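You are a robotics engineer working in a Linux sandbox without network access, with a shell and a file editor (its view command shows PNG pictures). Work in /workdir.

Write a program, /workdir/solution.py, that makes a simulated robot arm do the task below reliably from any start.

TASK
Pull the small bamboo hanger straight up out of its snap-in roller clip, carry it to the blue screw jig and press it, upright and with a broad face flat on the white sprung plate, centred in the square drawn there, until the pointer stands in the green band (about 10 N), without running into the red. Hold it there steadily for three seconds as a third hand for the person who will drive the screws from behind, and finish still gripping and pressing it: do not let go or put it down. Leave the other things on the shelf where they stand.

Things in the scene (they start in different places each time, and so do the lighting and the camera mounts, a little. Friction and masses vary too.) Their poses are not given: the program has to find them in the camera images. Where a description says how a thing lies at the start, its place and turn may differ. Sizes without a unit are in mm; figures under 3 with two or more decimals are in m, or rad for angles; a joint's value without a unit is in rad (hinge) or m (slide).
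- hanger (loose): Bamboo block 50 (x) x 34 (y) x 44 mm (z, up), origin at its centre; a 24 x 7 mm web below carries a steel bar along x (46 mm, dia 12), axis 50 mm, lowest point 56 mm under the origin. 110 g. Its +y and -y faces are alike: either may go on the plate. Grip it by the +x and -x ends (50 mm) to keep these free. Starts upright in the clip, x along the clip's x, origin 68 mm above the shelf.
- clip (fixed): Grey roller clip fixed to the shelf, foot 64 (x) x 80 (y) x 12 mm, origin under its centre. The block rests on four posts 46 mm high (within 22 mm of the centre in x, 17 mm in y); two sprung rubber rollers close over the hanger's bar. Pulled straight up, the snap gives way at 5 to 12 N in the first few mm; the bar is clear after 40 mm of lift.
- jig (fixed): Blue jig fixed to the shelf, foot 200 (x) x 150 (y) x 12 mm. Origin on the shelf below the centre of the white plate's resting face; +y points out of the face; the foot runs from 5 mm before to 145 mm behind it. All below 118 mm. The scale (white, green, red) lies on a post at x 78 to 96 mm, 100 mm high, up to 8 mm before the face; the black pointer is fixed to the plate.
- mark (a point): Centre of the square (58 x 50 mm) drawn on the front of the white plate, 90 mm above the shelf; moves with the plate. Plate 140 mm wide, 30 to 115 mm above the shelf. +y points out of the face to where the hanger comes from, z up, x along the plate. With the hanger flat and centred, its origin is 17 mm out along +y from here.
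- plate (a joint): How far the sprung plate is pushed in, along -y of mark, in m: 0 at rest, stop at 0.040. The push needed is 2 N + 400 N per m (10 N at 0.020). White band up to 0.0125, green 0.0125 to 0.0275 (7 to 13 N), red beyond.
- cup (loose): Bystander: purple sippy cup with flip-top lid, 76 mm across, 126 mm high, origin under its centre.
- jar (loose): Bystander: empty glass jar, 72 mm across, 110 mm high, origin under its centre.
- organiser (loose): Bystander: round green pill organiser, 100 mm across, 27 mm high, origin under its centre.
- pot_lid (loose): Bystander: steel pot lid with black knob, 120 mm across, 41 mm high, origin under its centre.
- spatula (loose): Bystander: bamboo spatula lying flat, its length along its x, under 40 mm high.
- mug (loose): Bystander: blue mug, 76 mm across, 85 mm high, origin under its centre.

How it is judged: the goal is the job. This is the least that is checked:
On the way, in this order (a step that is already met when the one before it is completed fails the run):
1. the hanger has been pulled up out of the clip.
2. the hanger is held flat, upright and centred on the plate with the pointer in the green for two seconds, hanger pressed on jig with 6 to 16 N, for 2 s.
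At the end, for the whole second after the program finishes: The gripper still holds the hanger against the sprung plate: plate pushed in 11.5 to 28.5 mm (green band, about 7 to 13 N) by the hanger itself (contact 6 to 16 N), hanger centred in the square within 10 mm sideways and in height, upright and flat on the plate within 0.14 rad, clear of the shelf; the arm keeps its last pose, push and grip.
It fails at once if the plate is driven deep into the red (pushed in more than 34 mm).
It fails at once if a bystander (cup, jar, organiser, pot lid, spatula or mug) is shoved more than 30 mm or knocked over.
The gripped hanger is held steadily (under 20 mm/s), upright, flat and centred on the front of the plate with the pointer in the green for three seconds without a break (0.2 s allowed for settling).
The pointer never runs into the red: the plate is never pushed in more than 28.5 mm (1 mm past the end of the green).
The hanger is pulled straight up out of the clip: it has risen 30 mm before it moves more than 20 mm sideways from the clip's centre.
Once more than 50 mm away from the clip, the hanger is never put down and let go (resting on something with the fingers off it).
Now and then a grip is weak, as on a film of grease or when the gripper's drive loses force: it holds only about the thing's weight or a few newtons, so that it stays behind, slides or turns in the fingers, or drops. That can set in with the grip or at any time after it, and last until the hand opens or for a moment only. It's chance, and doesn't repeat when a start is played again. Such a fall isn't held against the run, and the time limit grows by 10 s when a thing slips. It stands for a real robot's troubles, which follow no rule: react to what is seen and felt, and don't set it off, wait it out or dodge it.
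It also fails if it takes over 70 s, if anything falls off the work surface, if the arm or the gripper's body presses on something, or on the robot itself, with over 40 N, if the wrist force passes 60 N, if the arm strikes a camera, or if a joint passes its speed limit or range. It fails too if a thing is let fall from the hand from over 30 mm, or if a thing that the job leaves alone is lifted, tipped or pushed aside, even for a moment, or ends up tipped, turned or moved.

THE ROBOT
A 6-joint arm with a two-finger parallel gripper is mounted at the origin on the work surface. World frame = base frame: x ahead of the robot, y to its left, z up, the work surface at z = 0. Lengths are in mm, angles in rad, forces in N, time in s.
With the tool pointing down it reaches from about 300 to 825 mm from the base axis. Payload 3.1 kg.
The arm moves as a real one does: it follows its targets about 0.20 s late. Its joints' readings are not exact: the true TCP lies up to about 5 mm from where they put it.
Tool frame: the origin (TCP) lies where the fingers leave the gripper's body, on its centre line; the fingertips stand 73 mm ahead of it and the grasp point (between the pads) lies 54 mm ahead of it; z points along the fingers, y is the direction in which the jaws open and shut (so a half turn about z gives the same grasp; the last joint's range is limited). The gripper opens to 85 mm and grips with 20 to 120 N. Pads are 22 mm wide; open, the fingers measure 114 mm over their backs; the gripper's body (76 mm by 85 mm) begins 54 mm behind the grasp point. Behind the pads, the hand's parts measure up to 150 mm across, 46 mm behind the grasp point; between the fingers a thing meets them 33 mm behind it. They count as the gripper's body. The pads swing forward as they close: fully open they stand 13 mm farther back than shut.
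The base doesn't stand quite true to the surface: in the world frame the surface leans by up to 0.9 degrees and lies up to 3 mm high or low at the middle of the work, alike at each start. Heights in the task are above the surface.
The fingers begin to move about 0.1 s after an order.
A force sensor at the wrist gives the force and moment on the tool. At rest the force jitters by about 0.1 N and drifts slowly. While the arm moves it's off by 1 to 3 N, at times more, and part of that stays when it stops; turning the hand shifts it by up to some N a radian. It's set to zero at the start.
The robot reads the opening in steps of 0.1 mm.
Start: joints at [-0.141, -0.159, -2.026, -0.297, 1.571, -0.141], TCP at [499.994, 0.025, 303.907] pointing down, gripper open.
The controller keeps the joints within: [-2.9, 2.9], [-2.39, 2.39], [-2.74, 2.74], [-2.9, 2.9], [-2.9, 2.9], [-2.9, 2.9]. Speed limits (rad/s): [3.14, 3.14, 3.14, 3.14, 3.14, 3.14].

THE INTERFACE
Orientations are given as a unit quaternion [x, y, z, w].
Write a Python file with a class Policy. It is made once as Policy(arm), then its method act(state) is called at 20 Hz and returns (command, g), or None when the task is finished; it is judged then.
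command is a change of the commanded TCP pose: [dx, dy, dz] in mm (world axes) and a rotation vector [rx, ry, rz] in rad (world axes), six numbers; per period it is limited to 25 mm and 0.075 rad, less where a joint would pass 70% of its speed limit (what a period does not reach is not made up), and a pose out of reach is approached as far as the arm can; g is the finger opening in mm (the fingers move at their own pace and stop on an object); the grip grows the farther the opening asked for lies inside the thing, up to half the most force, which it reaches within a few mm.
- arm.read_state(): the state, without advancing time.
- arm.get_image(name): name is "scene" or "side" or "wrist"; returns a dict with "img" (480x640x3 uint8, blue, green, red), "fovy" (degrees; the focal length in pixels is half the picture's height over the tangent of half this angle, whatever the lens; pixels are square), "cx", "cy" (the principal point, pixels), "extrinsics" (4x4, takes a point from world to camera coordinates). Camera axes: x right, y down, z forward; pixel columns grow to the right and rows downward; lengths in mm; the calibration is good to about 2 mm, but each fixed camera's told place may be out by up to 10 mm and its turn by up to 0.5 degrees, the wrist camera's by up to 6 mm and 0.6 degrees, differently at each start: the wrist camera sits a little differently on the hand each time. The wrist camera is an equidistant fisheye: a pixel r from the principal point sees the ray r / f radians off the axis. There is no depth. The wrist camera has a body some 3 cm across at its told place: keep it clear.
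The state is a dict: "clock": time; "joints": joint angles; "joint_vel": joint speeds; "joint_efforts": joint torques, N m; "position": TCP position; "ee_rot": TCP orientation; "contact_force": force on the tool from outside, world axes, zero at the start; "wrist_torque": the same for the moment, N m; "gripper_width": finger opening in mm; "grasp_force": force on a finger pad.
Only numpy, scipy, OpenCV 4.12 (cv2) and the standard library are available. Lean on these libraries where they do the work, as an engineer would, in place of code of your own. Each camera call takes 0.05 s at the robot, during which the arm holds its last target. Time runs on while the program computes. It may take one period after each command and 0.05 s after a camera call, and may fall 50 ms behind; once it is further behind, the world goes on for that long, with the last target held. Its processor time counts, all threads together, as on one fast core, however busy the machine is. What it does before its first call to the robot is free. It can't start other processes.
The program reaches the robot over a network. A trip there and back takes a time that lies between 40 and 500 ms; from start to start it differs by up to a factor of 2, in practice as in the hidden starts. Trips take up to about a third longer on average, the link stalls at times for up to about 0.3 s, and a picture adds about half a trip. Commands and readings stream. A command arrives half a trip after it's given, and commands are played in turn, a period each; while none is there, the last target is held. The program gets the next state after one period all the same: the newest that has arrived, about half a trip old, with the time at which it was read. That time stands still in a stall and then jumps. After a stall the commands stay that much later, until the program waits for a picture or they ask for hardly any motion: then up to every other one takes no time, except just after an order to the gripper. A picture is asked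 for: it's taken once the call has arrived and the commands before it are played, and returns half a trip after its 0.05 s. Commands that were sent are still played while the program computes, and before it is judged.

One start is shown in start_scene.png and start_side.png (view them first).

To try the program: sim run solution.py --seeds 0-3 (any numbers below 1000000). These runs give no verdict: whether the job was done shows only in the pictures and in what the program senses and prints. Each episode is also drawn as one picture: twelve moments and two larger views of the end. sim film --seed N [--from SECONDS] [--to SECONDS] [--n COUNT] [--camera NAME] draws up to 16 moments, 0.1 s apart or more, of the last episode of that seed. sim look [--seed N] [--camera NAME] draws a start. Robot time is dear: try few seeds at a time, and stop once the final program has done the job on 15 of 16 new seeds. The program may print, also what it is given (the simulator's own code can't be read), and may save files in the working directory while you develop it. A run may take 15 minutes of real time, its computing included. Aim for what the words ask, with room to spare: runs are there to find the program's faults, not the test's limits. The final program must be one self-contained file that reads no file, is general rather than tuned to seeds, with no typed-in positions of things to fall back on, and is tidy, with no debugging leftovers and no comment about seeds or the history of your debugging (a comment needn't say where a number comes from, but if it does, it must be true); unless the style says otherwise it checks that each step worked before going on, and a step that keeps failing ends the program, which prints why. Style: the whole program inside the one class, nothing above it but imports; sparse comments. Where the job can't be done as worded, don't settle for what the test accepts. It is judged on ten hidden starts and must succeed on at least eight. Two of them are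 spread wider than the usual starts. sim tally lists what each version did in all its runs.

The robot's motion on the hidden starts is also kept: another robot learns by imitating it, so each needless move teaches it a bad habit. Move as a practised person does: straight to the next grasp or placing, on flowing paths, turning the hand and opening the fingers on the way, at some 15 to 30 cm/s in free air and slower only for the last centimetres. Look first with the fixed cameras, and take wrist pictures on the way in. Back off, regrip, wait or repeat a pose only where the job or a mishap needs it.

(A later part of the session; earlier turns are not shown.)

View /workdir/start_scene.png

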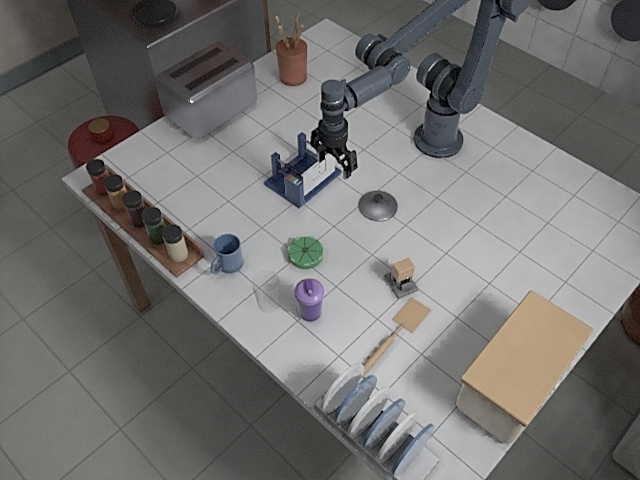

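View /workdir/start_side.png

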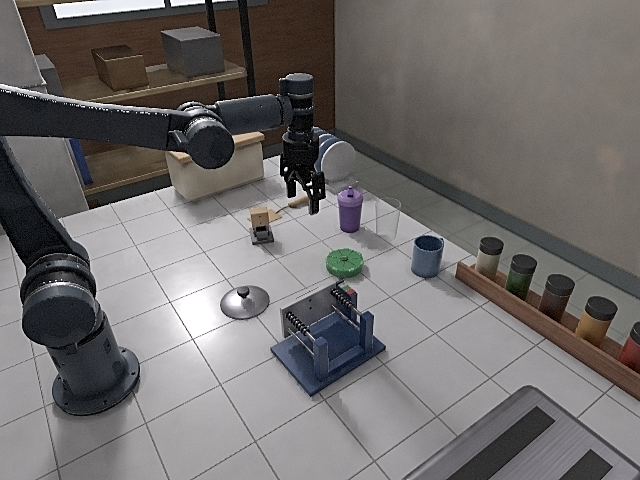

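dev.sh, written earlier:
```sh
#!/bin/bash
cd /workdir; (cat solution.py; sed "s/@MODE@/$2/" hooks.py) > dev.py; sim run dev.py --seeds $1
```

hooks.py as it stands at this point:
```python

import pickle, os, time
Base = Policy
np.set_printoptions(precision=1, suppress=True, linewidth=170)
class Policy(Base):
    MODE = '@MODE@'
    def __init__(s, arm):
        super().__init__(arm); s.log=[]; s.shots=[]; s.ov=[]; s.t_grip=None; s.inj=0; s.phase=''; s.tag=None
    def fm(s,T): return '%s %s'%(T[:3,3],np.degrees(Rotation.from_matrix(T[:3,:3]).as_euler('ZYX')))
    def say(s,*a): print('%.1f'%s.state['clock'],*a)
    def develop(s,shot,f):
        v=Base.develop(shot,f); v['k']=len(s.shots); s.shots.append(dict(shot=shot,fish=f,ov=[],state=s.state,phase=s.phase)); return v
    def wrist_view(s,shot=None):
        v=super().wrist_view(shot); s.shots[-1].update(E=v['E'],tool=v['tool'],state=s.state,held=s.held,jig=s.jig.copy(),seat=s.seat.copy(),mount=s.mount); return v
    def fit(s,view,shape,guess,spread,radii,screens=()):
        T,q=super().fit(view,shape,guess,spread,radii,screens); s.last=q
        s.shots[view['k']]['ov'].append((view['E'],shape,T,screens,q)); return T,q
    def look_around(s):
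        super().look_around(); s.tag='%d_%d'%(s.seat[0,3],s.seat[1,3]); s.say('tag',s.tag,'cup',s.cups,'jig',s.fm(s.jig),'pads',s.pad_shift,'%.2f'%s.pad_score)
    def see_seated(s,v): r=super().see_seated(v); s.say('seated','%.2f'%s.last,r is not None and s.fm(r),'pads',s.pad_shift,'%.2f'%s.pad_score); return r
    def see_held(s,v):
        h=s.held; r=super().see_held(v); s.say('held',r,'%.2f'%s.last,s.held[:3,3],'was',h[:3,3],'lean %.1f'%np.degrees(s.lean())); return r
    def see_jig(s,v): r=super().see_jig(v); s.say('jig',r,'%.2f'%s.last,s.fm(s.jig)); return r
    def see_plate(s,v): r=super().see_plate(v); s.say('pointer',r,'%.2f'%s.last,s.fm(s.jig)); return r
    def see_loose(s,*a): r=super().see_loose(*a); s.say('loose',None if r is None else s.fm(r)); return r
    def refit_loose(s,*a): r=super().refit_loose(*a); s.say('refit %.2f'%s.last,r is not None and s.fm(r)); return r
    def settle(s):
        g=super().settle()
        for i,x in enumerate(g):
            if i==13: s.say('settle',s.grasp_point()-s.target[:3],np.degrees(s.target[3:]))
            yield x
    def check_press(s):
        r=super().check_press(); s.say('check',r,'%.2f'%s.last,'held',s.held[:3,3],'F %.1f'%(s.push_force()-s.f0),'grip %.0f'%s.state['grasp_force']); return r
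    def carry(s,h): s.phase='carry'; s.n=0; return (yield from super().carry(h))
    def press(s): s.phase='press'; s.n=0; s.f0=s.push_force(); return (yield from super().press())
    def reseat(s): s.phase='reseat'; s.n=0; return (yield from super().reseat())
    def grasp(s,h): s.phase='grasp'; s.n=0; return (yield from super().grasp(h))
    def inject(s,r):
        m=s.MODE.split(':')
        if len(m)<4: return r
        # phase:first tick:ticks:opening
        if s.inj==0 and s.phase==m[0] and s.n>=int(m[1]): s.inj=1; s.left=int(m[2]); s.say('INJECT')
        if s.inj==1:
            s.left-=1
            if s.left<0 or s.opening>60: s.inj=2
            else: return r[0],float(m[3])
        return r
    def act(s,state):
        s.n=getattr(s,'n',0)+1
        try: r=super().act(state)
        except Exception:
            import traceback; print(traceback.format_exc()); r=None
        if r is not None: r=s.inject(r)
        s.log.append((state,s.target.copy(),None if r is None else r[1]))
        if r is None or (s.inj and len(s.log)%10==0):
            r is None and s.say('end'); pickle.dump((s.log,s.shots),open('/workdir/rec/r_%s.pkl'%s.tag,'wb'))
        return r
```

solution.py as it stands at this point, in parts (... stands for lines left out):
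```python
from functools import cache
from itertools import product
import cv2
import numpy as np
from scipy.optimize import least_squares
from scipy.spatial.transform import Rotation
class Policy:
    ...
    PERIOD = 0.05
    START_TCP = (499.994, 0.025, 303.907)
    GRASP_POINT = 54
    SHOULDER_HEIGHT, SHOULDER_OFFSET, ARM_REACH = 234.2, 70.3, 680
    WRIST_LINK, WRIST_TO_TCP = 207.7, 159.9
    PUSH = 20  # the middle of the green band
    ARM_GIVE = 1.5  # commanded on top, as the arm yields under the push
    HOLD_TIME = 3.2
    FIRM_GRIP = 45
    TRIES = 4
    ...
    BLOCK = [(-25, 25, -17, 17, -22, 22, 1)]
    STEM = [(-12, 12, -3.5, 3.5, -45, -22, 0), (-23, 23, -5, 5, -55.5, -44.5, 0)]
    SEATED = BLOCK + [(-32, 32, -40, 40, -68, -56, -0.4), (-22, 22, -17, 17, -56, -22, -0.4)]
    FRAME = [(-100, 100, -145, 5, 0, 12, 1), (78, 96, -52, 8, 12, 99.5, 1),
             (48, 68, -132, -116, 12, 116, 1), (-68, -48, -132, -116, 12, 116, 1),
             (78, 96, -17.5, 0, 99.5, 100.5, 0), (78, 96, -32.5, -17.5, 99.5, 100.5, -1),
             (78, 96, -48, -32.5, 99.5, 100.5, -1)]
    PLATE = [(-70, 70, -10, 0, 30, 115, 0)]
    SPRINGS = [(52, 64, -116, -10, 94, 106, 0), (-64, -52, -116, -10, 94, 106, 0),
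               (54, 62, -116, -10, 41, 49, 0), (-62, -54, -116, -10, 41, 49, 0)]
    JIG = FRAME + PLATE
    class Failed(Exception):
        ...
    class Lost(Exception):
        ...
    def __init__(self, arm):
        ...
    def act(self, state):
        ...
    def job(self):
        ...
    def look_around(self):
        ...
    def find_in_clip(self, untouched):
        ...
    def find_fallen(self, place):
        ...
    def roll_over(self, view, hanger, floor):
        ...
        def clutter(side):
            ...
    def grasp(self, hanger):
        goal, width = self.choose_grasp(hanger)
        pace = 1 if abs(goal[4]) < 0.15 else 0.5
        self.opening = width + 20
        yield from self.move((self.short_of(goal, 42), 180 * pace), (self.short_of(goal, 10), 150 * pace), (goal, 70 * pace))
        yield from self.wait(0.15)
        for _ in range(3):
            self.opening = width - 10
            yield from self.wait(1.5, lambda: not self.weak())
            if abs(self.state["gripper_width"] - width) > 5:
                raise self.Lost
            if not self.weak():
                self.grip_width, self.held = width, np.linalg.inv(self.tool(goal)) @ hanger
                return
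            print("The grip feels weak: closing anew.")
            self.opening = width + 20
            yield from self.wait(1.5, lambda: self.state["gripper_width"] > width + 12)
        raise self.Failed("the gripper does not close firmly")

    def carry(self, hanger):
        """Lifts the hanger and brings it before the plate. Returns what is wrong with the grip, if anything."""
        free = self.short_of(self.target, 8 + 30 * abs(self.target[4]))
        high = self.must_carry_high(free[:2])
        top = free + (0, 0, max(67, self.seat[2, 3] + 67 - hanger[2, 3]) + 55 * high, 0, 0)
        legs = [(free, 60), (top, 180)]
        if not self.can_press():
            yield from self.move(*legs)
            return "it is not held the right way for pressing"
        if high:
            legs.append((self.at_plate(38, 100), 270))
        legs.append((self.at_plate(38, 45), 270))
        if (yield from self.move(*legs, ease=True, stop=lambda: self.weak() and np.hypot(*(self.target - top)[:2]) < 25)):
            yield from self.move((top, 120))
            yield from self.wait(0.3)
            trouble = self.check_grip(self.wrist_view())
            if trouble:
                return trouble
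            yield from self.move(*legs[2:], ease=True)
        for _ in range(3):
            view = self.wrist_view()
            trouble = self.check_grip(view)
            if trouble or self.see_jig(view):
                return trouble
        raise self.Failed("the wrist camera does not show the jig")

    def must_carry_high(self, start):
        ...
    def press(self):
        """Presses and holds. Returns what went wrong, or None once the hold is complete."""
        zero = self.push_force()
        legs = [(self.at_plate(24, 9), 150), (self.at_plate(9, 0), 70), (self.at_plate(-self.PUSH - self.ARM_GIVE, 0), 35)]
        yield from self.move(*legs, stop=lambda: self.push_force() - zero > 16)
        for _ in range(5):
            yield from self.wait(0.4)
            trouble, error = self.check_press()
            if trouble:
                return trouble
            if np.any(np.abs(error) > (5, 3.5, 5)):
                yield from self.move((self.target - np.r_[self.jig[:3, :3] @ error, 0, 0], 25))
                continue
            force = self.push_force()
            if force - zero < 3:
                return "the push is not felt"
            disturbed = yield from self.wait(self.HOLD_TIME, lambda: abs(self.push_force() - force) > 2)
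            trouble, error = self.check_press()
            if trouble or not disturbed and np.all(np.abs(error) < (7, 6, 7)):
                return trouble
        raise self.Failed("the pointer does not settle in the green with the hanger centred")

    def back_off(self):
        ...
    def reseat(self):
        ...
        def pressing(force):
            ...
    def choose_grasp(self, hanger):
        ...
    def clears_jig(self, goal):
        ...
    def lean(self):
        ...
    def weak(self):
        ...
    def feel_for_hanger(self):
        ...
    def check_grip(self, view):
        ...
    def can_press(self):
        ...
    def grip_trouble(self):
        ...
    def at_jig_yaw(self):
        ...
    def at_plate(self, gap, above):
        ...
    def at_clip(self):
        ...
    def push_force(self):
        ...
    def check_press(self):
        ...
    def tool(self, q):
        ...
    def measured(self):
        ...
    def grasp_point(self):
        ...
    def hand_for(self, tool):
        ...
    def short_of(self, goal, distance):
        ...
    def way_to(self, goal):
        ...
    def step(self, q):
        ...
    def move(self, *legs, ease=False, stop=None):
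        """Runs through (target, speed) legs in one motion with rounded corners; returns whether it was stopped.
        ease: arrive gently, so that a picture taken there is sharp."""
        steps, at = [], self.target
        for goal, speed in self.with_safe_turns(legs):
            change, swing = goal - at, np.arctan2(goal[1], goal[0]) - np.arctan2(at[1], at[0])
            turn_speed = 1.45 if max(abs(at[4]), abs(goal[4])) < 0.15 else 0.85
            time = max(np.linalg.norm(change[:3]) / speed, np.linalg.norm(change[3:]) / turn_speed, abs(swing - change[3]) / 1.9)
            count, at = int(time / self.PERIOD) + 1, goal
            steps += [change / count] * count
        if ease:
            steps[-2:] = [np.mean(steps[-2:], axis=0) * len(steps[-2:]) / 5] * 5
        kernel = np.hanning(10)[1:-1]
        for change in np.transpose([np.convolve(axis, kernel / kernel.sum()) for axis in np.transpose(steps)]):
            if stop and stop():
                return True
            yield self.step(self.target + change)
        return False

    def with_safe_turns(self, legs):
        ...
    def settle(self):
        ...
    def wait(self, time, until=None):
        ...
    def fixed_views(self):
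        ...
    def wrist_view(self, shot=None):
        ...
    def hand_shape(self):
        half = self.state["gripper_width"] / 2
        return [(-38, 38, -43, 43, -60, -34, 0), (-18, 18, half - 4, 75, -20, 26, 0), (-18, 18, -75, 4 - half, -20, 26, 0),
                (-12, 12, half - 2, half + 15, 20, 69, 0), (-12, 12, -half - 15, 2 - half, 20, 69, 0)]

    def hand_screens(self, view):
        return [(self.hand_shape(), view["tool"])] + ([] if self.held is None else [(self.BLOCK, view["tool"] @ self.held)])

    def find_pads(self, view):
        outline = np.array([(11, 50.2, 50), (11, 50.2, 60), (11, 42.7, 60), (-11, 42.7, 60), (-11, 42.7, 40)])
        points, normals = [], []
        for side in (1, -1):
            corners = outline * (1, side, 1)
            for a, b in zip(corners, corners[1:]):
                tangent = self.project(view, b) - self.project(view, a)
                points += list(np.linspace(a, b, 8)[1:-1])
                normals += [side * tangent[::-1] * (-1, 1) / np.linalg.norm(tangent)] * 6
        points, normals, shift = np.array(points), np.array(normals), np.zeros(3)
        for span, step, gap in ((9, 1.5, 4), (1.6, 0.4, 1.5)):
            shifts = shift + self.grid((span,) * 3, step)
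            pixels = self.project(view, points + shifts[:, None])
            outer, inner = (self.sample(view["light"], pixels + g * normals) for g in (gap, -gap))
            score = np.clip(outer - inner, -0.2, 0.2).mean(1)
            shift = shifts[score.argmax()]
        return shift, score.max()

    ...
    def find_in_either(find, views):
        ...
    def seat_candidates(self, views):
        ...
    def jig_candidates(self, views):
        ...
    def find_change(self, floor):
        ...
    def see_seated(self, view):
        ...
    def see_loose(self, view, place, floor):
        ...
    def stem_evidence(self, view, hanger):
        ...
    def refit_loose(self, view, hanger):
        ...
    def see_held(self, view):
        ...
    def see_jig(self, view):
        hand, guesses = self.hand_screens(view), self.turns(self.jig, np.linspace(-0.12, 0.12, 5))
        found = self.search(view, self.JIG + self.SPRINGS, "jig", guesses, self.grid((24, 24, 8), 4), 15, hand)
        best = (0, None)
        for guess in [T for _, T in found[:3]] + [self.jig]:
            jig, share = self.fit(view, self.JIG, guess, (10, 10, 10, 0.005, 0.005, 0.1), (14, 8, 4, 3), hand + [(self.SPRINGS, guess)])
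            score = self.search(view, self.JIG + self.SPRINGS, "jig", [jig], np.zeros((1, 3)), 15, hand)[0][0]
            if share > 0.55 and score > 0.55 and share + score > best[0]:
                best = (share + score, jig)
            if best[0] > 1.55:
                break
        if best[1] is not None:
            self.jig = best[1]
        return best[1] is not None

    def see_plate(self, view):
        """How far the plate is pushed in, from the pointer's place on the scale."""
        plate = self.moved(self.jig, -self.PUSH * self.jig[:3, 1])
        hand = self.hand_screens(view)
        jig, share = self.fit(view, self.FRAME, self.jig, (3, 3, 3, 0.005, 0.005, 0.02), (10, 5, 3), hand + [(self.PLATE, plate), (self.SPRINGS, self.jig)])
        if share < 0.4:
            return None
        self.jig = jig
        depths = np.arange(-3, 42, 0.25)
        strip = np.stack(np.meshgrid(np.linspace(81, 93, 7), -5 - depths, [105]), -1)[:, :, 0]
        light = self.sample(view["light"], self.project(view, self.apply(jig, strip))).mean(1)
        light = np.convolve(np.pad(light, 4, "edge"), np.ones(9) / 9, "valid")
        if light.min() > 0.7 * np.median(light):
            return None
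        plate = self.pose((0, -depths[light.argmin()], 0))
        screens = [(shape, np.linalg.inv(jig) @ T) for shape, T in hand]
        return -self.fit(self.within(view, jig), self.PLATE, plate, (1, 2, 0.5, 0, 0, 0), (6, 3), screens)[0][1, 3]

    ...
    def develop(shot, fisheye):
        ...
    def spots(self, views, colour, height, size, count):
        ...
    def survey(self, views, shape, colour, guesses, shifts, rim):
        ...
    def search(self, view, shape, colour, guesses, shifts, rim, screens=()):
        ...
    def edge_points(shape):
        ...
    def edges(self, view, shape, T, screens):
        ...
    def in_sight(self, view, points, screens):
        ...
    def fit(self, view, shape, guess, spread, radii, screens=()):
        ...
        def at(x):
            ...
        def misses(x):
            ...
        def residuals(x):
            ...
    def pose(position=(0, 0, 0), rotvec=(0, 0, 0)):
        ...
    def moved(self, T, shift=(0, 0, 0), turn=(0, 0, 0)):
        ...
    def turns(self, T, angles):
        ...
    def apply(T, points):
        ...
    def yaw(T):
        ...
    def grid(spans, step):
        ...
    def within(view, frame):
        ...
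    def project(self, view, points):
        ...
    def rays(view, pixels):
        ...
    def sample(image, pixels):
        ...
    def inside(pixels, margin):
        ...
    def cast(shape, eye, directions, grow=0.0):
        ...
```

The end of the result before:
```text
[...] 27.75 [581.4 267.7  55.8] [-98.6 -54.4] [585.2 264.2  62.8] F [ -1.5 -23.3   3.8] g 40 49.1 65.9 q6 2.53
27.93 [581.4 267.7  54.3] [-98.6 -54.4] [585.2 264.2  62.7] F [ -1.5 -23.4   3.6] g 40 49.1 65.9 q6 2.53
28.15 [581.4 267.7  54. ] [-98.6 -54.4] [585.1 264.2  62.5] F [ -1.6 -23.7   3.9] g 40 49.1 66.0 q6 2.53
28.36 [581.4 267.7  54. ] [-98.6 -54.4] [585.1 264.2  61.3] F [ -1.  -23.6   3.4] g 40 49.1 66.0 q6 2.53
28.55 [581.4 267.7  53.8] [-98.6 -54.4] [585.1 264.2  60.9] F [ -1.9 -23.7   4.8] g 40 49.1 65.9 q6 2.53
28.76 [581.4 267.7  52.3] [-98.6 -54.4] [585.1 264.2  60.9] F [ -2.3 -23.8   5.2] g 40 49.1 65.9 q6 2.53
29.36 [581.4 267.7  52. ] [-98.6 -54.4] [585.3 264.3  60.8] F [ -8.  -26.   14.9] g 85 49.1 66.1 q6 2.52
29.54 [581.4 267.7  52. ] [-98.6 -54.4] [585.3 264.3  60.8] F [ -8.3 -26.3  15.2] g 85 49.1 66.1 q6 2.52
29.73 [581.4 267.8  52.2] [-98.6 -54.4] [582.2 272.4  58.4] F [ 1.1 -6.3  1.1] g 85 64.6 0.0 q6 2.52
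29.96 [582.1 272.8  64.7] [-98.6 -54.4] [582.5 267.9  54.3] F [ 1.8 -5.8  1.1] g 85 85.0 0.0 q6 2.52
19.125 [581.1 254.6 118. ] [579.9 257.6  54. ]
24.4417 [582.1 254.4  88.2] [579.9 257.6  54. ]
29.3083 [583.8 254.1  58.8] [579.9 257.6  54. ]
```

```bash
cd /workdir; python3 - <<'E'
h=open('hooks.py').read()
h=h.replace("    def see_loose(s,*a): r=super().see_loose(*a); s.say('loose',None if r is None else s.fm(r)); return r","""    def see_loose(s,*a):
        r=super().see_loose(*a); s.say('loose',None if r is None else s.fm(r))
        if s.MODE.endswith(':head') and not hasattr(s,'seen'):
            s.seen=1
            if r is None or r[2,2]>-.6: raise s.Failed('not on its head')
        return r""")
open('hooks.py','w').write(h)
E
for i in 1 2 3 4 5; do ./dev.sh 6-6 carry:$((19+i%2)):4:58:head > o.txt; grep -q 'not on its head' o.txt && grep loose o.txt || { cat o.txt; break; }; done
```

```text
    8.2 loose [456.1  63.7   2.7] [172.    2.4 -92.3]
seed 6: ran (20.14 s, 0.46 s of it while the program computed)
  peaks (forces smoothed over 0.04 s; joint_speed as a share of its limit): {'wrist_N': 10.37, 'joint_speed': 0.56}
  printed:
    0.9 jig True 0.86 [ 432.3 -280.3   -9.8] [16.  -0.2 -0.1]
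    0.9 tag 590_263 cup [array([760., 140.,  60.])] jig [ 432.3 -280.3   -9.8] [16.  -0.2 -0.1] pads [-1.9  1.9 -7.4] 0.19
    3.2 seated 0.82 [579.9 257.2  54.3] [172.   0.   0.] pads [-1.9  1.9 -7.4] 0.19
    6.0 INJECT
    The hanger is not in the fingers: going to take it again.
    7.2 seated 0.81 [577.  257.8  53.9] [171.9   0.    0. ] pads [-1.9  1.9 -7.4] 0.19
    12.2 held True 0.94 [ 3.   0.  60.8] was [ 3.5  0.  61. ] lean -2.5
    12.2 jig True 0.90 [ 434.2 -279.6  -10. ] [15.7 -0.  -0.4]
    15.2 pointer 21.061760287869426 0.65 [ 433.8 -279.5   -8.2] [15.9  0.  -0.5]
    15.2 check (None, array([ 3.6, -1.1, -1.7])) 0.83 held [ 3.1  0.  60.8] F 10.9 grip 64
    18.7 pointer 20.954726163148223 0.65 [ 433.4 -279.8   -7.8] [16.   0.1 -0.5]
    18.7 check (None, array([ 3.9, -1. , -2. ])) 0.90 held [ 3.1  0.  60.7] F 10.8 grip 64
    18.7 end
seed 6 drawn, picture: /workdir/pics/film_45_6.png
1 run
```

```bash
cd /workdir; for i in 1 2 3 4 5 6; do ./dev.sh 6-6 carry:20:4:58:head > o.txt; grep -q 'not on its head' o.txt && grep loose o.txt || { cat o.txt; break; }; done
```

```text
    8.1 loose [447.4  66.5   3.1] [170.5   2.1 -91.9]
seed 6: ran (47.05 s, 1.5 s of it while the program computed)
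  peaks (forces smoothed over 0.04 s; joint_speed as a share of its limit): {'wrist_N': 25.26, 'joint_speed': 0.55}
  printed:
    0.9 jig True 0.86 [ 432.4 -280.2   -9.7] [16.  -0.2 -0.1]
    0.9 tag 590_263 cup [array([760., 140.,  60.])] jig [ 432.4 -280.2   -9.7] [16.  -0.2 -0.1] pads [-1.9  1.9 -7.4] 0.19
    3.2 seated 0.83 [580.  257.2  54.5] [172.1   0.    0. ] pads [-1.9  1.9 -7.4] 0.19
    6.0 INJECT
    The hanger is not in the fingers: going to take it again.
    8.1 loose [444.5  67.5   4.4] [ 159.     1.2 -177.8]
    The hanger stands on its head: rolling it on to a face.
    15.4 loose [458.9 113.6   1.2] [-20.1  -1.3  91.1]
    17.9 settle [ 0.3 -0.6  1.1] [-110.1   34.4]
    18.4 refit 0.98 [460.8 118.7   5.5] [-20.4  -1.   91.8]
    Taking the hanger back to the clip for a new grip: it is not held the right way for pressing.
    25.1 settle [-1.  -0.5  0.3] [-98.9 -57.4]
    25.7 held True 1.00 [ 4.4 -0.1 62.1] was [ 3.5  0.  66.1] lean 54.8
    31.2 held True 1.00 [ 4.6 -0.2 62.1] was [ 4.4 -0.1 62.1] lean 54.4
    34.1 seated 0.87 [583.3 256.8  53.7] [171.7   0.    0. ] pads [-1.9  1.9 -7.4] 0.19
    39.3 held True 0.93 [ 3.1 -0.  60.3] was [ 3.5  0.  61. ] lean -2.4
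    39.3 jig True 0.89 [ 434.6 -277.9  -10.4] [15.4 -0.2  0.2]
    42.0 pointer 20.795348862248318 0.77 [ 433.4 -278.8   -7.5] [15.9 -0.1  0.1]
    42.0 check (None, array([ 4.1, -0.8, -3.4])) 0.86 held [ 2.7 -0.  60.7] F 10.6 grip 64
    45.6 pointer 20.68985438237387 0.68 [ 433.1 -279.2   -7.2] [15.9  0.  -0. ]
    45.6 check (None, array([ 4.2, -0.7, -3.9])) 0.86 held [ 2.5 -0.  61. ] F 10.6 grip 64
    45.6 end
seed 6 drawn, picture: /workdir/pics/film_47_6.png
1 run
```

```bash
cd /workdir; python3 - <<'E'
s=open('solution.py').read()
def rep(a,b,n=1):
    global s
    assert s.count(a)==1,a
    s=s.replace(a,b)
rep('''            if trouble or not disturbed and np.all(np.abs(error) < (7, 6, 7)):
                return trouble
''','''            if trouble:
                return trouble
            if not disturbed and np.all(np.abs(error) < (7, 6, 7)):
                print(f"Holding with {self.push_force() - zero:.1f} N, plate in by {self.PUSH - error[1]:.1f} mm, "
                      f"off centre by {error[0]:.1f} mm sideways and {error[2]:.1f} mm in height.")
                return None
''')
rep('''        yield from self.move((self.short_of(goal, 42), 180 * pace), (self.short_of(goal, 10), 150 * pace), (goal, 70 * pace))
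''','''        yield from self.move(*[(self.short_of(goal, gap), speed * pace) for gap, speed in ((42, 180), (10, 150), (0, 70))])
''')
rep('''        legs = [(self.at_plate(24, 9), 150), (self.at_plate(9, 0), 70), (self.at_plate(-self.PUSH - self.ARM_GIVE, 0), 35)]
''','''        legs = [(self.at_plate(24, 9), 150), (self.at_plate(9, 0), 70),
                (self.at_plate(-self.PUSH - self.ARM_GIVE, 0), 35)]
''')
rep('''            time = max(np.linalg.norm(change[:3]) / speed, np.linalg.norm(change[3:]) / turn_speed, abs(swing - change[3]) / 1.9)
''','''            last_joint_time = abs(swing - change[3]) / 1.9
            time = max(np.linalg.norm(change[:3]) / speed, np.linalg.norm(change[3:]) / turn_speed, last_joint_time)
''')
rep('''            jig, share = self.fit(view, self.JIG, guess, (10, 10, 10, 0.005, 0.005, 0.1), (14, 8, 4, 3), hand + [(self.SPRINGS, guess)])
''','''            screens = hand + [(self.SPRINGS, guess)]
            jig, share = self.fit(view, self.JIG, guess, (10, 10, 10, 0.005, 0.005, 0.1), (14, 8, 4, 3), screens)
''')
rep('''        jig, share = self.fit(view, self.FRAME, self.jig, (3, 3, 3, 0.005, 0.005, 0.02), (10, 5, 3), hand + [(self.PLATE, plate), (self.SPRINGS, self.jig)])
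''','''        screens = hand + [(self.PLATE, plate), (self.SPRINGS, self.jig)]
        jig, share = self.fit(view, self.FRAME, self.jig, (3, 3, 3, 0.005, 0.005, 0.02), (10, 5, 3), screens)
''')
rep('''    def find_pads(self, view):
''','''    def find_pads(self, view):
        """How far the open pads show from where the told mount puts them, and how clearly."""
''')
open('solution.py','w').write(s)
E
awk 'length>125{print FILENAME": "FNR": "length}' solution.py; sed -n '/def move/,/def develop/p' solution.py; sim run solution.py --seeds 100-107
```

```text
solution.py: 570: 126
    def move(self, *legs, ease=False, stop=None):
        """Runs through (target, speed) legs in one motion with rounded corners; returns whether it was stopped.
        ease: arrive gently, so that a picture taken there is sharp."""
        steps, at = [], self.target
        for goal, speed in self.with_safe_turns(legs):
            change, swing = goal - at, np.arctan2(goal[1], goal[0]) - np.arctan2(at[1], at[0])
            turn_speed = 1.45 if max(abs(at[4]), abs(goal[4])) < 0.15 else 0.85
            last_joint_time = abs(swing - change[3]) / 1.9
            time = max(np.linalg.norm(change[:3]) / speed, np.linalg.norm(change[3:]) / turn_speed, last_joint_time)
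            count, at = int(time / self.PERIOD) + 1, goal
            steps += [change / count] * count
        if ease:
            steps[-2:] = [np.mean(steps[-2:], axis=0) * len(steps[-2:]) / 5] * 5
        kernel = np.hanning(10)[1:-1]
        for change in np.transpose([np.convolve(axis, kernel / kernel.sum()) for axis in np.transpose(steps)]):
            if stop and stop():
                return True
            yield self.step(self.target + change)
        return False

    def with_safe_turns(self, legs):
        """Where turning a tilted hand would take the arm through a bad pose, the hand turns upright."""
        at = self.target
        for goal, speed in legs:
            tilted_turn = max(abs(at[4]), abs(goal[4])) > 0.15 and abs(goal[3] - at[3]) > 0.3
            if tilted_turn and any(self.hand_for(self.tool(q)) is None for q in np.linspace(at, goal, 12)[1:-1]):
                for end in (at, goal):
                    yield np.r_[end[:2], max(at[2], goal[2]), end[3], 0], speed
            yield goal, speed
            at = goal

    def settle(self):
        """Lets the arm come to rest and makes up any motion that the controller has cut short."""
        yield from self.wait(0.7)
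        yield from self.wait(1, lambda: np.abs(self.state["joint_vel"]).max() < 0.02)
        lag = np.linalg.inv(self.commanded) @ self.measured()
        if np.linalg.norm(lag[:3, 3]) > 5 or Rotation.from_matrix(lag[:3, :3]).magnitude() > 0.03:
            goal, actual = self.target, self.measured()
            self.target = np.r_[self.grasp_point(), goal[3:]]
            self.commanded = actual
            yield from self.move((goal, 100))
            yield from self.wait(0.5)

    def wait(self, time, until=None):
        """Stays put; returns whether the condition ended the wait."""
        for _ in range(round(time / self.PERIOD)):
            if until and until():
                return True
            yield self.step(self.target)
        return False

    # ---------------------------------------------------------------- finding things

    def fixed_views(self):
        return [self.develop(self.arm.get_image(name), False) for name in ("scene", "side")]

    def wrist_view(self, shot=None):
        """A wrist picture, its camera's place corrected by where the open pads have shown."""
        view = self.develop(shot or self.arm.get_image("wrist"), True)
        self.state = self.arm.read_state()
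        self.feel_for_hanger()
        tool = np.linalg.inv(self.mount @ view["E"])
        if self.state["gripper_width"] > 84.5:
            shift, score = self.find_pads(self.within(view, tool))
            if score > self.pad_score:
                self.pad_shift, self.pad_score = shift, score
        return dict(view, tool=tool, E=np.linalg.inv(tool @ self.pose(-self.pad_shift) @ self.mount))

    def hand_shape(self):
        half = self.state["gripper_width"] / 2
        return [(-38, 38, -43, 43, -60, -34, 0), (-18, 18, half - 4, 75, -20, 26, 0), (-18, 18, -75, 4 - half, -20, 26, 0),
                (-12, 12, half - 2, half + 15, 20, 69, 0), (-12, 12, -half - 15, 2 - half, 20, 69, 0)]

    def hand_screens(self, view):
        return [(self.hand_shape(), view["tool"])] + ([] if self.held is None else [(self.BLOCK, view["tool"] @ self.held)])

    def find_pads(self, view):
        """How far the open pads show from where the told mount puts them, and how clearly."""
        outline = np.array([(11, 50.2, 50), (11, 50.2, 60), (11, 42.7, 60), (-11, 42.7, 60), (-11, 42.7, 40)])
        points, normals = [], []
        for side in (1, -1):
            corners = outline * (1, side, 1)
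            for a, b in zip(corners, corners[1:]):
                tangent = self.project(view, b) - self.project(view, a)
                points += list(np.linspace(a, b, 8)[1:-1])
                normals += [side * tangent[::-1] * (-1, 1) / np.linalg.norm(tangent)] * 6
        points, normals, shift = np.array(points), np.array(normals), np.zeros(3)
        for span, step, gap in ((9, 1.5, 4), (1.6, 0.4, 1.5)):
            shifts = shift + self.grid((span,) * 3, step)
            pixels = self.project(view, points + shifts[:, None])
            outer, inner = (self.sample(view["light"], pixels + g * normals) for g in (gap, -gap))
            score = np.clip(outer - inner, -0.2, 0.2).mean(1)
            shift = shifts[score.argmax()]
        return shift, score.max()

    @staticmethod
    def find_in_either(find, views):
        """Looks in both fixed views together and, as the arm may hide the thing from one, then in each alone."""
        best = (-1.0, None)
        for chosen in (views, views[:1], views[1:]):
            for found in find(chosen):
                best = max(best, found, key=lambda f: f[0])
                if best[0] > 0.63:
                    return best
        return best

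    def seat_candidates(self, views):
        clip = [box[:6] + (box[6] < 0,) for box in self.SEATED]
        for spot in self.spots(views, "wood", 68, 50, 6):
            guesses = self.turns(self.pose(spot), np.arange(0, np.pi, np.pi / 12))
            score, seat = self.survey(views, self.SEATED, "hanger", guesses, self.grid((14, 14, 0), 2), 6)
            dark = np.mean([self.search(view, clip, "dark", [seat], self.grid((8, 8, 0), 2), 25)[0][0] for view in views])
            yield (score + dark) / 2, seat

    def jig_candidates(self, views):
        centre = self.pose((0, -70, 20))
        for spot in self.spots(views, "blue", 20, 170, 3):
            T = self.pose(spot)
            for angles, span, step in ((np.arange(0, 2 * np.pi, np.pi / 8), 36, 12), (np.linspace(-0.2, 0.2, 9), 15, 5)):
                guesses = [turned @ np.linalg.inv(centre) for turned in self.turns(T, angles)]
                score, jig = self.survey(views, self.JIG, "jig", guesses, self.grid((span, span, 0), step), 20)
                T = jig @ centre
            yield score, jig

    def find_change(self, floor):
        """Where the fixed cameras show bamboo that was not there at the start."""
        views = [dict(now, wood=np.maximum(now["wood"] - cv2.dilate(first["wood"], np.ones((5, 5))), 0))
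                 for now, first in zip(self.fixed_views(), self.first_views)]
        for chosen in (views, views[:1], views[1:]):
            for spot in self.spots(chosen, "wood", floor + 25, 50, 1):
                return spot
        return None

    def see_seated(self, view):
        guesses = self.turns(self.seat, np.arange(0, np.pi, np.pi / 12))
        hanger = self.search(view, self.SEATED, "hanger", guesses, self.grid((32, 32, 0), 4), 8)[0][1]
        sight = hanger[:3, 3] - np.linalg.inv(view["E"])[:3, 3]
        guesses = [T for z in (-16, -8, 0, 8) for T in self.turns(self.moved(hanger, sight * z / sight[2]), (-0.13, 0, 0.13))]
        hanger = self.search(view, self.BLOCK, "wood", guesses, self.grid((6, 6, 0), 1.5), 6)[0][1]
        hanger, share = self.fit(view, self.BLOCK, hanger, (6, 6, 6, 0, 0, 0.15), (7, 4, 3), self.hand_screens(view))
        score = self.search(view, self.BLOCK, "wood", [hanger], np.zeros((1, 3)), 5)[0][0]
        return hanger if share > 0.55 and score > 0.7 else None

    def see_loose(self, view, place, floor):
        """The hanger near the place, in whatever way it has come to lie."""
        tips = [(a, 0, 0) for a in (0, 0.5, 1.05, np.pi / 2)] + [(0, np.pi / 2, 0)]
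        eye, hand, found = np.linalg.inv(view["E"])[:3, 3], self.hand_screens(view), []
        for spot in self.spots([view], "wood", floor + 20, 50, 3):
            if np.linalg.norm((spot - place)[:2]) > 250:
                continue
            centres = [eye + (spot - eye) * (floor + h - eye[2]) / (spot[2] - eye[2]) for h in (20, 45, 75)]
            centres = centres[:1] + [c for c in centres[1:] if np.linalg.norm((c - self.seat[:3, 3])[:2]) < 60]
            for tip in tips:
                guesses = [T for centre in centres
                           for T in self.turns(self.pose(centre, tip), np.arange(0, 2 * np.pi, np.pi / 8))]
                found += self.search(view, self.BLOCK, "wood", guesses, self.grid((12, 12, 0), 3), 8)[:3]
        rated = []
        for _, guess in sorted(found, key=lambda f: -f[0])[:14]:
            block, share = self.fit(view, self.BLOCK, guess, (10, 10, 8, 0.2, 0.2, 0.2), (8, 5, 3), hand)
            score = self.search(view, self.BLOCK, "wood", [block], np.zeros((1, 3)), 8, hand)[0][0]
            if share > 0.6 and score > 0.6:
                rated += [(share + score + self.stem_evidence(view, T) / 80, T)
                          for T in (block, block @ self.pose(rotvec=(np.pi, 0, 0)))
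                          if T[2, 3] - 50 * T[2, 2] > floor - 12]
        return max(rated, key=lambda r: r[0])[1] if rated else None

    def stem_evidence(self, view, hanger):
        """Positive where the web's and the bar's edges show as this pose would have them, negative where they do not."""
        screens = self.hand_screens(view) + [(self.BLOCK, hanger)]
        share = self.fit(view, self.STEM, hanger, (0.5, 0.5, 0.5, 0.02, 0.02, 0.02), (4, 3), screens)[1]
        return (share - 0.4) * len(self.edges(view, self.STEM, hanger, screens)[0])

    def refit_loose(self, view, hanger):
        guess = self.search(view, self.BLOCK, "wood", [hanger], self.grid((15, 15, 12), 3), 8)[0][1]
        hanger, share = self.fit(view, self.BLOCK, guess, (6, 6, 6, 0.1, 0.1, 0.1), (12, 6, 3, 3), self.hand_screens(view))
        return hanger if share > 0.6 else None

    def see_held(self, view):
        view = self.within(view, view["tool"])
        hand = [(self.hand_shape(), np.eye(4))]
        spread = (4, 1, 4, 0.01, 0.1, 0.01)
        held, share = self.fit(view, self.BLOCK, self.held, spread, (10, 5, 3), hand)
        if share < 0.8:
            guesses = [self.moved(self.held, turn=(0, a, 0)) for a in np.linspace(-0.75, 0.75, 11)]
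            found = self.search(view, self.BLOCK, "wood", guesses, self.grid((21, 0, 33), 3), 6, hand)[:4]
            fits = [self.fit(view, self.BLOCK, guess, spread, (12, 6, 3, 3), hand) for _, guess in found]
            held, share = max(fits + [(held, share + 0.1)], key=lambda f: f[1])
        if share > 0.55:
            self.held = held
        return share > 0.55

    def see_jig(self, view):
        hand, guesses = self.hand_screens(view), self.turns(self.jig, np.linspace(-0.12, 0.12, 5))
        found = self.search(view, self.JIG + self.SPRINGS, "jig", guesses, self.grid((24, 24, 8), 4), 15, hand)
        best = (0, None)
        for guess in [T for _, T in found[:3]] + [self.jig]:
            screens = hand + [(self.SPRINGS, guess)]
            jig, share = self.fit(view, self.JIG, guess, (10, 10, 10, 0.005, 0.005, 0.1), (14, 8, 4, 3), screens)
            score = self.search(view, self.JIG + self.SPRINGS, "jig", [jig], np.zeros((1, 3)), 15, hand)[0][0]
            if share > 0.55 and score > 0.55 and share + score > best[0]:
                best = (share + score, jig)
            if best[0] > 1.55:
                break
        if best[1] is not None:
            self.jig = best[1]
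        return best[1] is not None

    def see_plate(self, view):
        """How far the plate is pushed in, from the pointer's place on the scale."""
        plate = self.moved(self.jig, -self.PUSH * self.jig[:3, 1])
        hand = self.hand_screens(view)
        screens = hand + [(self.PLATE, plate), (self.SPRINGS, self.jig)]
        jig, share = self.fit(view, self.FRAME, self.jig, (3, 3, 3, 0.005, 0.005, 0.02), (10, 5, 3), screens)
        if share < 0.4:
            return None
        self.jig = jig
        depths = np.arange(-3, 42, 0.25)
        strip = np.stack(np.meshgrid(np.linspace(81, 93, 7), -5 - depths, [105]), -1)[:, :, 0]
        light = self.sample(view["light"], self.project(view, self.apply(jig, strip))).mean(1)
        light = np.convolve(np.pad(light, 4, "edge"), np.ones(9) / 9, "valid")
        if light.min() > 0.7 * np.median(light):
            return None
        plate = self.pose((0, -depths[light.argmin()], 0))
        screens = [(shape, np.linalg.inv(jig) @ T) for shape, T in hand]
        return -self.fit(self.within(view, jig), self.PLATE, plate, (1, 2, 0.5, 0, 0, 0), (6, 3), screens)[0][1, 3]

    # ---------------------------------------------------------------- matching shapes to pictures

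    @staticmethod
    def develop(shot, fisheye):
    def moved(self, T, shift=(0, 0, 0), turn=(0, 0, 0)):
        """T shifted, and turned about its own origin, along the axes of the frame it is given in."""
        out = self.pose(T[:3, 3] + shift, turn)
        out[:3, :3] = out[:3, :3] @ T[:3, :3]
        return out

    def turns(self, T, angles):
        return [self.moved(T, turn=(0, 0, a)) for a in angles]

    @staticmethod
    def apply(T, points):
        if points.dtype == np.float32:
            T = np.float32(T)
        return points @ T[:3, :3].T + T[:3, 3]

    @staticmethod
    def yaw(T):
        return np.arctan2(T[1, 0], T[0, 0])

    @staticmethod
    def grid(spans, step):
        return np.stack(np.meshgrid(*[np.arange(-s, s + 0.01, step) for s in spans]), -1).reshape(-1, 3)

    @staticmethod
    def within(view, frame):
        """The view, for things given in another frame."""
        return dict(view, E=view["E"] @ frame)

    def project(self, view, points):
        x, y, z = np.moveaxis(self.apply(view["E"], points), -1, 0)
        if view["fisheye"]:
            r = np.sqrt(x * x + y * y) + 1e-6
            scale = view["f"] * np.arctan2(r, z) / r
        else:
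            scale = view["f"] / np.maximum(z, 1)
        return np.stack([x * scale + view["cx"], y * scale + view["cy"]], -1)

    @staticmethod
    def rays(view, pixels):
        q = (pixels - (view["cx"], view["cy"])) / view["f"]
        if view["fisheye"]:
            r = np.linalg.norm(q, axis=1, keepdims=True) + 1e-9
            q = q * np.tan(r) / r
        return np.c_[q, np.ones(len(q))]

    @staticmethod
    def sample(image, pixels):
        return cv2.remap(image, np.float32(pixels), None, cv2.INTER_LINEAR, borderMode=cv2.BORDER_REPLICATE)

    @staticmethod
    def inside(pixels, margin):
        return np.all((pixels > margin) & (pixels < np.array([639, 479]) - margin), axis=-1)

    @staticmethod
    def cast(shape, eye, directions, grow=0.0):
        """For each ray, the multiple of its direction at which it first meets a box, and that box's value."""
        boxes = np.array(shape, float)
        slope = 1 / np.where(np.abs(directions) < 1e-9, 1e-9, directions).T.copy()[:, None]
        a, b = ((walls - eye).T.copy()[..., None] * slope for walls in (boxes[:, 0:6:2] - grow, boxes[:, 1:6:2] + grow))
        near, far = np.minimum(a, b).max(0), np.maximum(a, b).min(0)
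        near[(near > far) | (near < 0)] = np.inf
        depth = near.min(0)
        return depth, np.where(np.isfinite(depth), boxes[near.argmin(0), 6], 0)
seed 100: ran (16.46 s, 0.29 s of it while the program computed)
  peaks (forces smoothed over 0.04 s; joint_speed as a share of its limit): {'wrist_N': 10.33, 'joint_speed': 0.58}
  printed:
    Holding with 10.9 N, plate in by 20.8 mm, off centre by 2.9 mm sideways and -3.2 mm in height.
seed 101: ran (14.75 s, 0.39 s of it while the program computed)
  peaks (forces smoothed over 0.04 s; joint_speed as a share of its limit): {'wrist_N': 10.23, 'joint_speed': 0.52}
  printed:
    Holding with 10.6 N, plate in by 20.9 mm, off centre by 2.0 mm sideways and 1.5 mm in height.
seed 102: ran (15.55 s, 0.38 s of it while the program computed)
  peaks (forces smoothed over 0.04 s; joint_speed as a share of its limit): {'wrist_N': 10.01, 'joint_speed': 0.57}
  printed:
    Holding with 10.1 N, plate in by 19.2 mm, off centre by 0.2 mm sideways and -3.7 mm in height.
seed 103: ran (15.75 s, 0.37 s of it while the program computed)
  peaks (forces smoothed over 0.04 s; joint_speed as a share of its limit): {'wrist_N': 9.71, 'joint_speed': 0.56}
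  printed:
    Holding with 10.3 N, plate in by 19.2 mm, off centre by 3.2 mm sideways and -1.8 mm in height.
seed 104: ran (16.84 s, 0.42 s of it while the program computed)
  peaks (forces smoothed over 0.04 s; joint_speed as a share of its limit): {'wrist_N': 10.1, 'joint_speed': 0.6}
  printed:
    Holding with 10.0 N, plate in by 19.9 mm, off centre by 1.8 mm sideways and -2.7 mm in height.
seed 105: ran (15.14 s, 0.39 s of it while the program computed)
  peaks (forces smoothed over 0.04 s; joint_speed as a share of its limit): {'wrist_N': 10.14, 'joint_speed': 0.56}
  printed:
    Holding with 10.4 N, plate in by 20.8 mm, off centre by 2.5 mm sideways and 0.1 mm in height.
seed 106: ran (15.89 s, 0.34 s of it while the program computed)
  peaks (forces smoothed over 0.04 s; joint_speed as a share of its limit): {'wrist_N': 10.38, 'joint_speed': 0.55}
  printed:
    Holding with 10.2 N, plate in by 20.6 mm, off centre by -1.0 mm sideways and -3.6 mm in height.
seed 107: ran (15.52 s, 0.35 s of it while the program computed)
  peaks (forces smoothed over 0.04 s; joint_speed as a share of its limit): {'wrist_N': 10.19, 'joint_speed': 0.58}
  printed:
    Holding with 10.1 N, plate in by 20.6 mm, off centre by 1.3 mm sideways and -1.0 mm in height.
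seed 100 drawn, picture: /workdir/pics/film_55_100.png
seed 101 drawn, picture: /workdir/pics/film_55_101.png
seed 102 drawn, picture: /workdir/pics/film_55_102.png
seed 103 drawn, picture: /workdir/pics/film_55_103.png
seed 104 drawn, picture: /workdir/pics/film_55_104.png
seed 105 drawn, picture: /workdir/pics/film_55_105.png
seed 106 drawn, picture: /workdir/pics/film_55_106.png
seed 107 drawn, picture: /workdir/pics/film_55_107.png
8 run
```

```bash
cd /workdir; sim run solution.py --seeds 108-115
```

View /workdir/pics/film_55_104.png

```text
seed 108: ran (15.16 s, 0.44 s of it while the program computed)
  peaks (forces smoothed over 0.04 s; joint_speed as a share of its limit): {'wrist_N': 9.8, 'joint_speed': 0.58}
  printed:
    Holding with 10.5 N, plate in by 19.9 mm, off centre by 2.1 mm sideways and 1.3 mm in height.
seed 109: ran (15.97 s, 0.47 s of it while the program computed)
  peaks (forces smoothed over 0.04 s; joint_speed as a share of its limit): {'wrist_N': 9.92, 'joint_speed': 0.6}
  printed:
    Holding with 10.2 N, plate in by 19.6 mm, off centre by -1.7 mm sideways and -2.2 mm in height.
seed 110: ran (14.77 s, 0.36 s of it while the program computed)
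  peaks (forces smoothed over 0.04 s; joint_speed as a share of its limit): {'wrist_N': 8.78, 'joint_speed': 0.55}
  printed:
    Holding with 9.6 N, plate in by 17.1 mm, off centre by 1.2 mm sideways and -2.5 mm in height.
seed 111: ran (15.45 s, 0.27 s of it while the program computed)
  peaks (forces smoothed over 0.04 s; joint_speed as a share of its limit): {'wrist_N': 11.15, 'joint_speed': 0.55}
  printed:
    Holding with 11.7 N, plate in by 23.3 mm, off centre by 2.6 mm sideways and 1.2 mm in height.
seed 112: ran (16.96 s, 0.33 s of it while the program computed)
  peaks (forces smoothed over 0.04 s; joint_speed as a share of its limit): {'wrist_N': 10.35, 'joint_speed': 0.58}
  printed:
    Holding with 10.8 N, plate in by 21.1 mm, off centre by 3.8 mm sideways and -1.8 mm in height.
seed 113: ran (16.3 s, 0.36 s of it while the program computed)
  peaks (forces smoothed over 0.04 s; joint_speed as a share of its limit): {'wrist_N': 9.81, 'joint_speed': 0.55}
  printed:
    Holding with 10.0 N, plate in by 19.9 mm, off centre by 2.0 mm sideways and -1.1 mm in height.
seed 114: ran (15.94 s, 0.33 s of it while the program computed)
  peaks (forces smoothed over 0.04 s; joint_speed as a share of its limit): {'wrist_N': 10.54, 'joint_speed': 0.59}
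  printed:
    Holding with 10.7 N, plate in by 21.8 mm, off centre by 0.3 mm sideways and -1.1 mm in height.
seed 115: ran (14.19 s, 0.33 s of it while the program computed)
  peaks (forces smoothed over 0.04 s; joint_speed as a share of its limit): {'wrist_N': 9.75, 'joint_speed': 0.56}
  printed:
    Holding with 10.0 N, plate in by 19.6 mm, off centre by 0.3 mm sideways and -2.5 mm in height.
seed 108 drawn, picture: /workdir/pics/film_63_108.png
seed 109 drawn, picture: /workdir/pics/film_63_109.png
seed 110 drawn, picture: /workdir/pics/film_63_110.png
seed 111 drawn, picture: /workdir/pics/film_63_111.png
seed 112 drawn, picture: /workdir/pics/film_63_112.png
seed 113 drawn, picture: /workdir/pics/film_63_113.png
seed 114 drawn, picture: /workdir/pics/film_63_114.png
seed 115 drawn, picture: /workdir/pics/film_63_115.png
8 run
```

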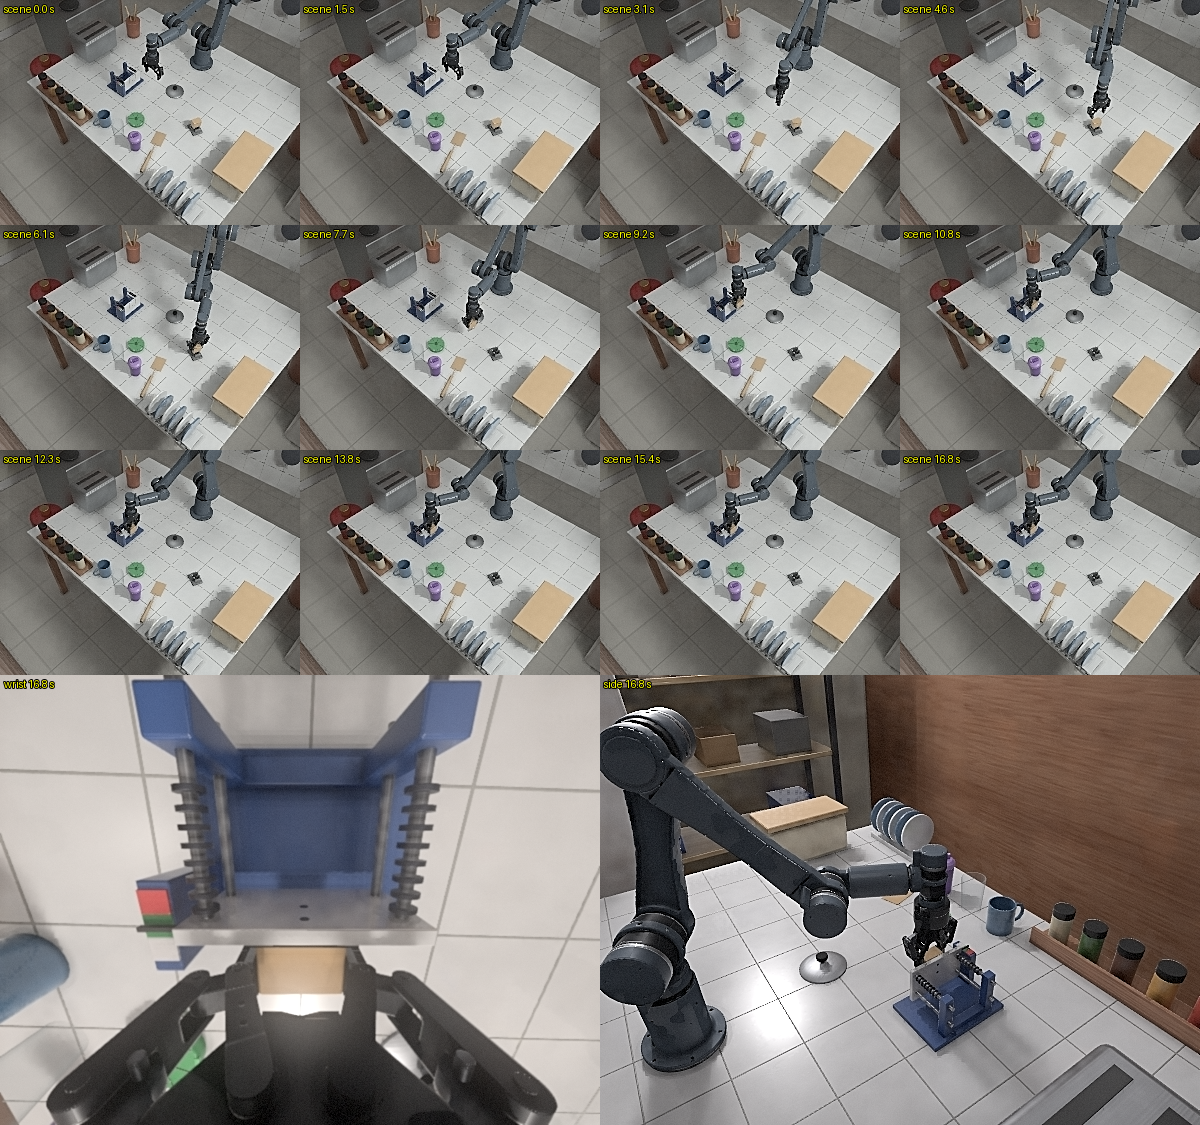

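```bash
cd /workdir; mkdir -p dev && mv cap.py mont.py z.py g.py vis.py tv.py tp.py proto.py tl.py t[2-8].py kin.py ov.py hooks.py dev.py dev.sh o.txt data rec dev/; rm -rf __pycache__; ls; sim tally | tail -25
```

```text
dev
pics
solution.py
start_scene.png
start_side.png
versions 1-7: 23 runs
version 8, dev.py: 1 runs, on seeds 6; peak wrist force 13 N, highest fall 56 mm, largest shift of a thing to be left alone 1 mm
version 9, dev.py: 2 runs, on seeds 10-11; peak wrist force 12 N, highest fall 65 mm, largest shift of a thing to be left alone 3 mm
version 10, dev.py: 1 runs, on seeds 6; peak wrist force 18 N, highest fall 56 mm, largest shift of a thing to be left alone 0 mm
version 11, dev.py: 2 runs, on seeds 12-13; peak wrist force 37 N, highest fall 48 mm, largest shift of a thing to be left alone 4 mm
version 12, dev.py: 8 runs, on seeds 20-27; peak wrist force 10 N, highest fall 0 mm, largest shift of a thing to be left alone 0 mm
version 13, dev.py: 3 runs, on seeds 21-23; peak wrist force 10 N, highest fall 0 mm, largest shift of a thing to be left alone 0 mm
version 14, dev.py: 1 runs, on seeds 23; peak wrist force 11 N, highest fall 0 mm, largest shift of a thing to be left alone 0 mm
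version 15, dev.py: 1 runs, on seeds 12; peak wrist force 6 N, highest fall 66 mm, largest shift of a thing to be left alone 0 mm
version 16, dev.py: 1 runs, on seeds 6; peak wrist force 36 N, highest fall 56 mm, largest shift of a thing to be left alone 0 mm
version 17, dev.py: 3 runs, on seeds 6; peak wrist force 25 N, highest fall 65 mm, largest shift of a thing to be left alone 2 mm
version 18, dev.py: 1 runs, on seeds 6; peak wrist force 10 N, highest fall 0 mm, largest shift of a thing to be left alone 0 mm
version 19, solution.py as it stands: 16 runs, on seeds 100-115; peak wrist force 11 N, highest fall 0 mm, largest shift of a thing to be left alone 0 mm
```

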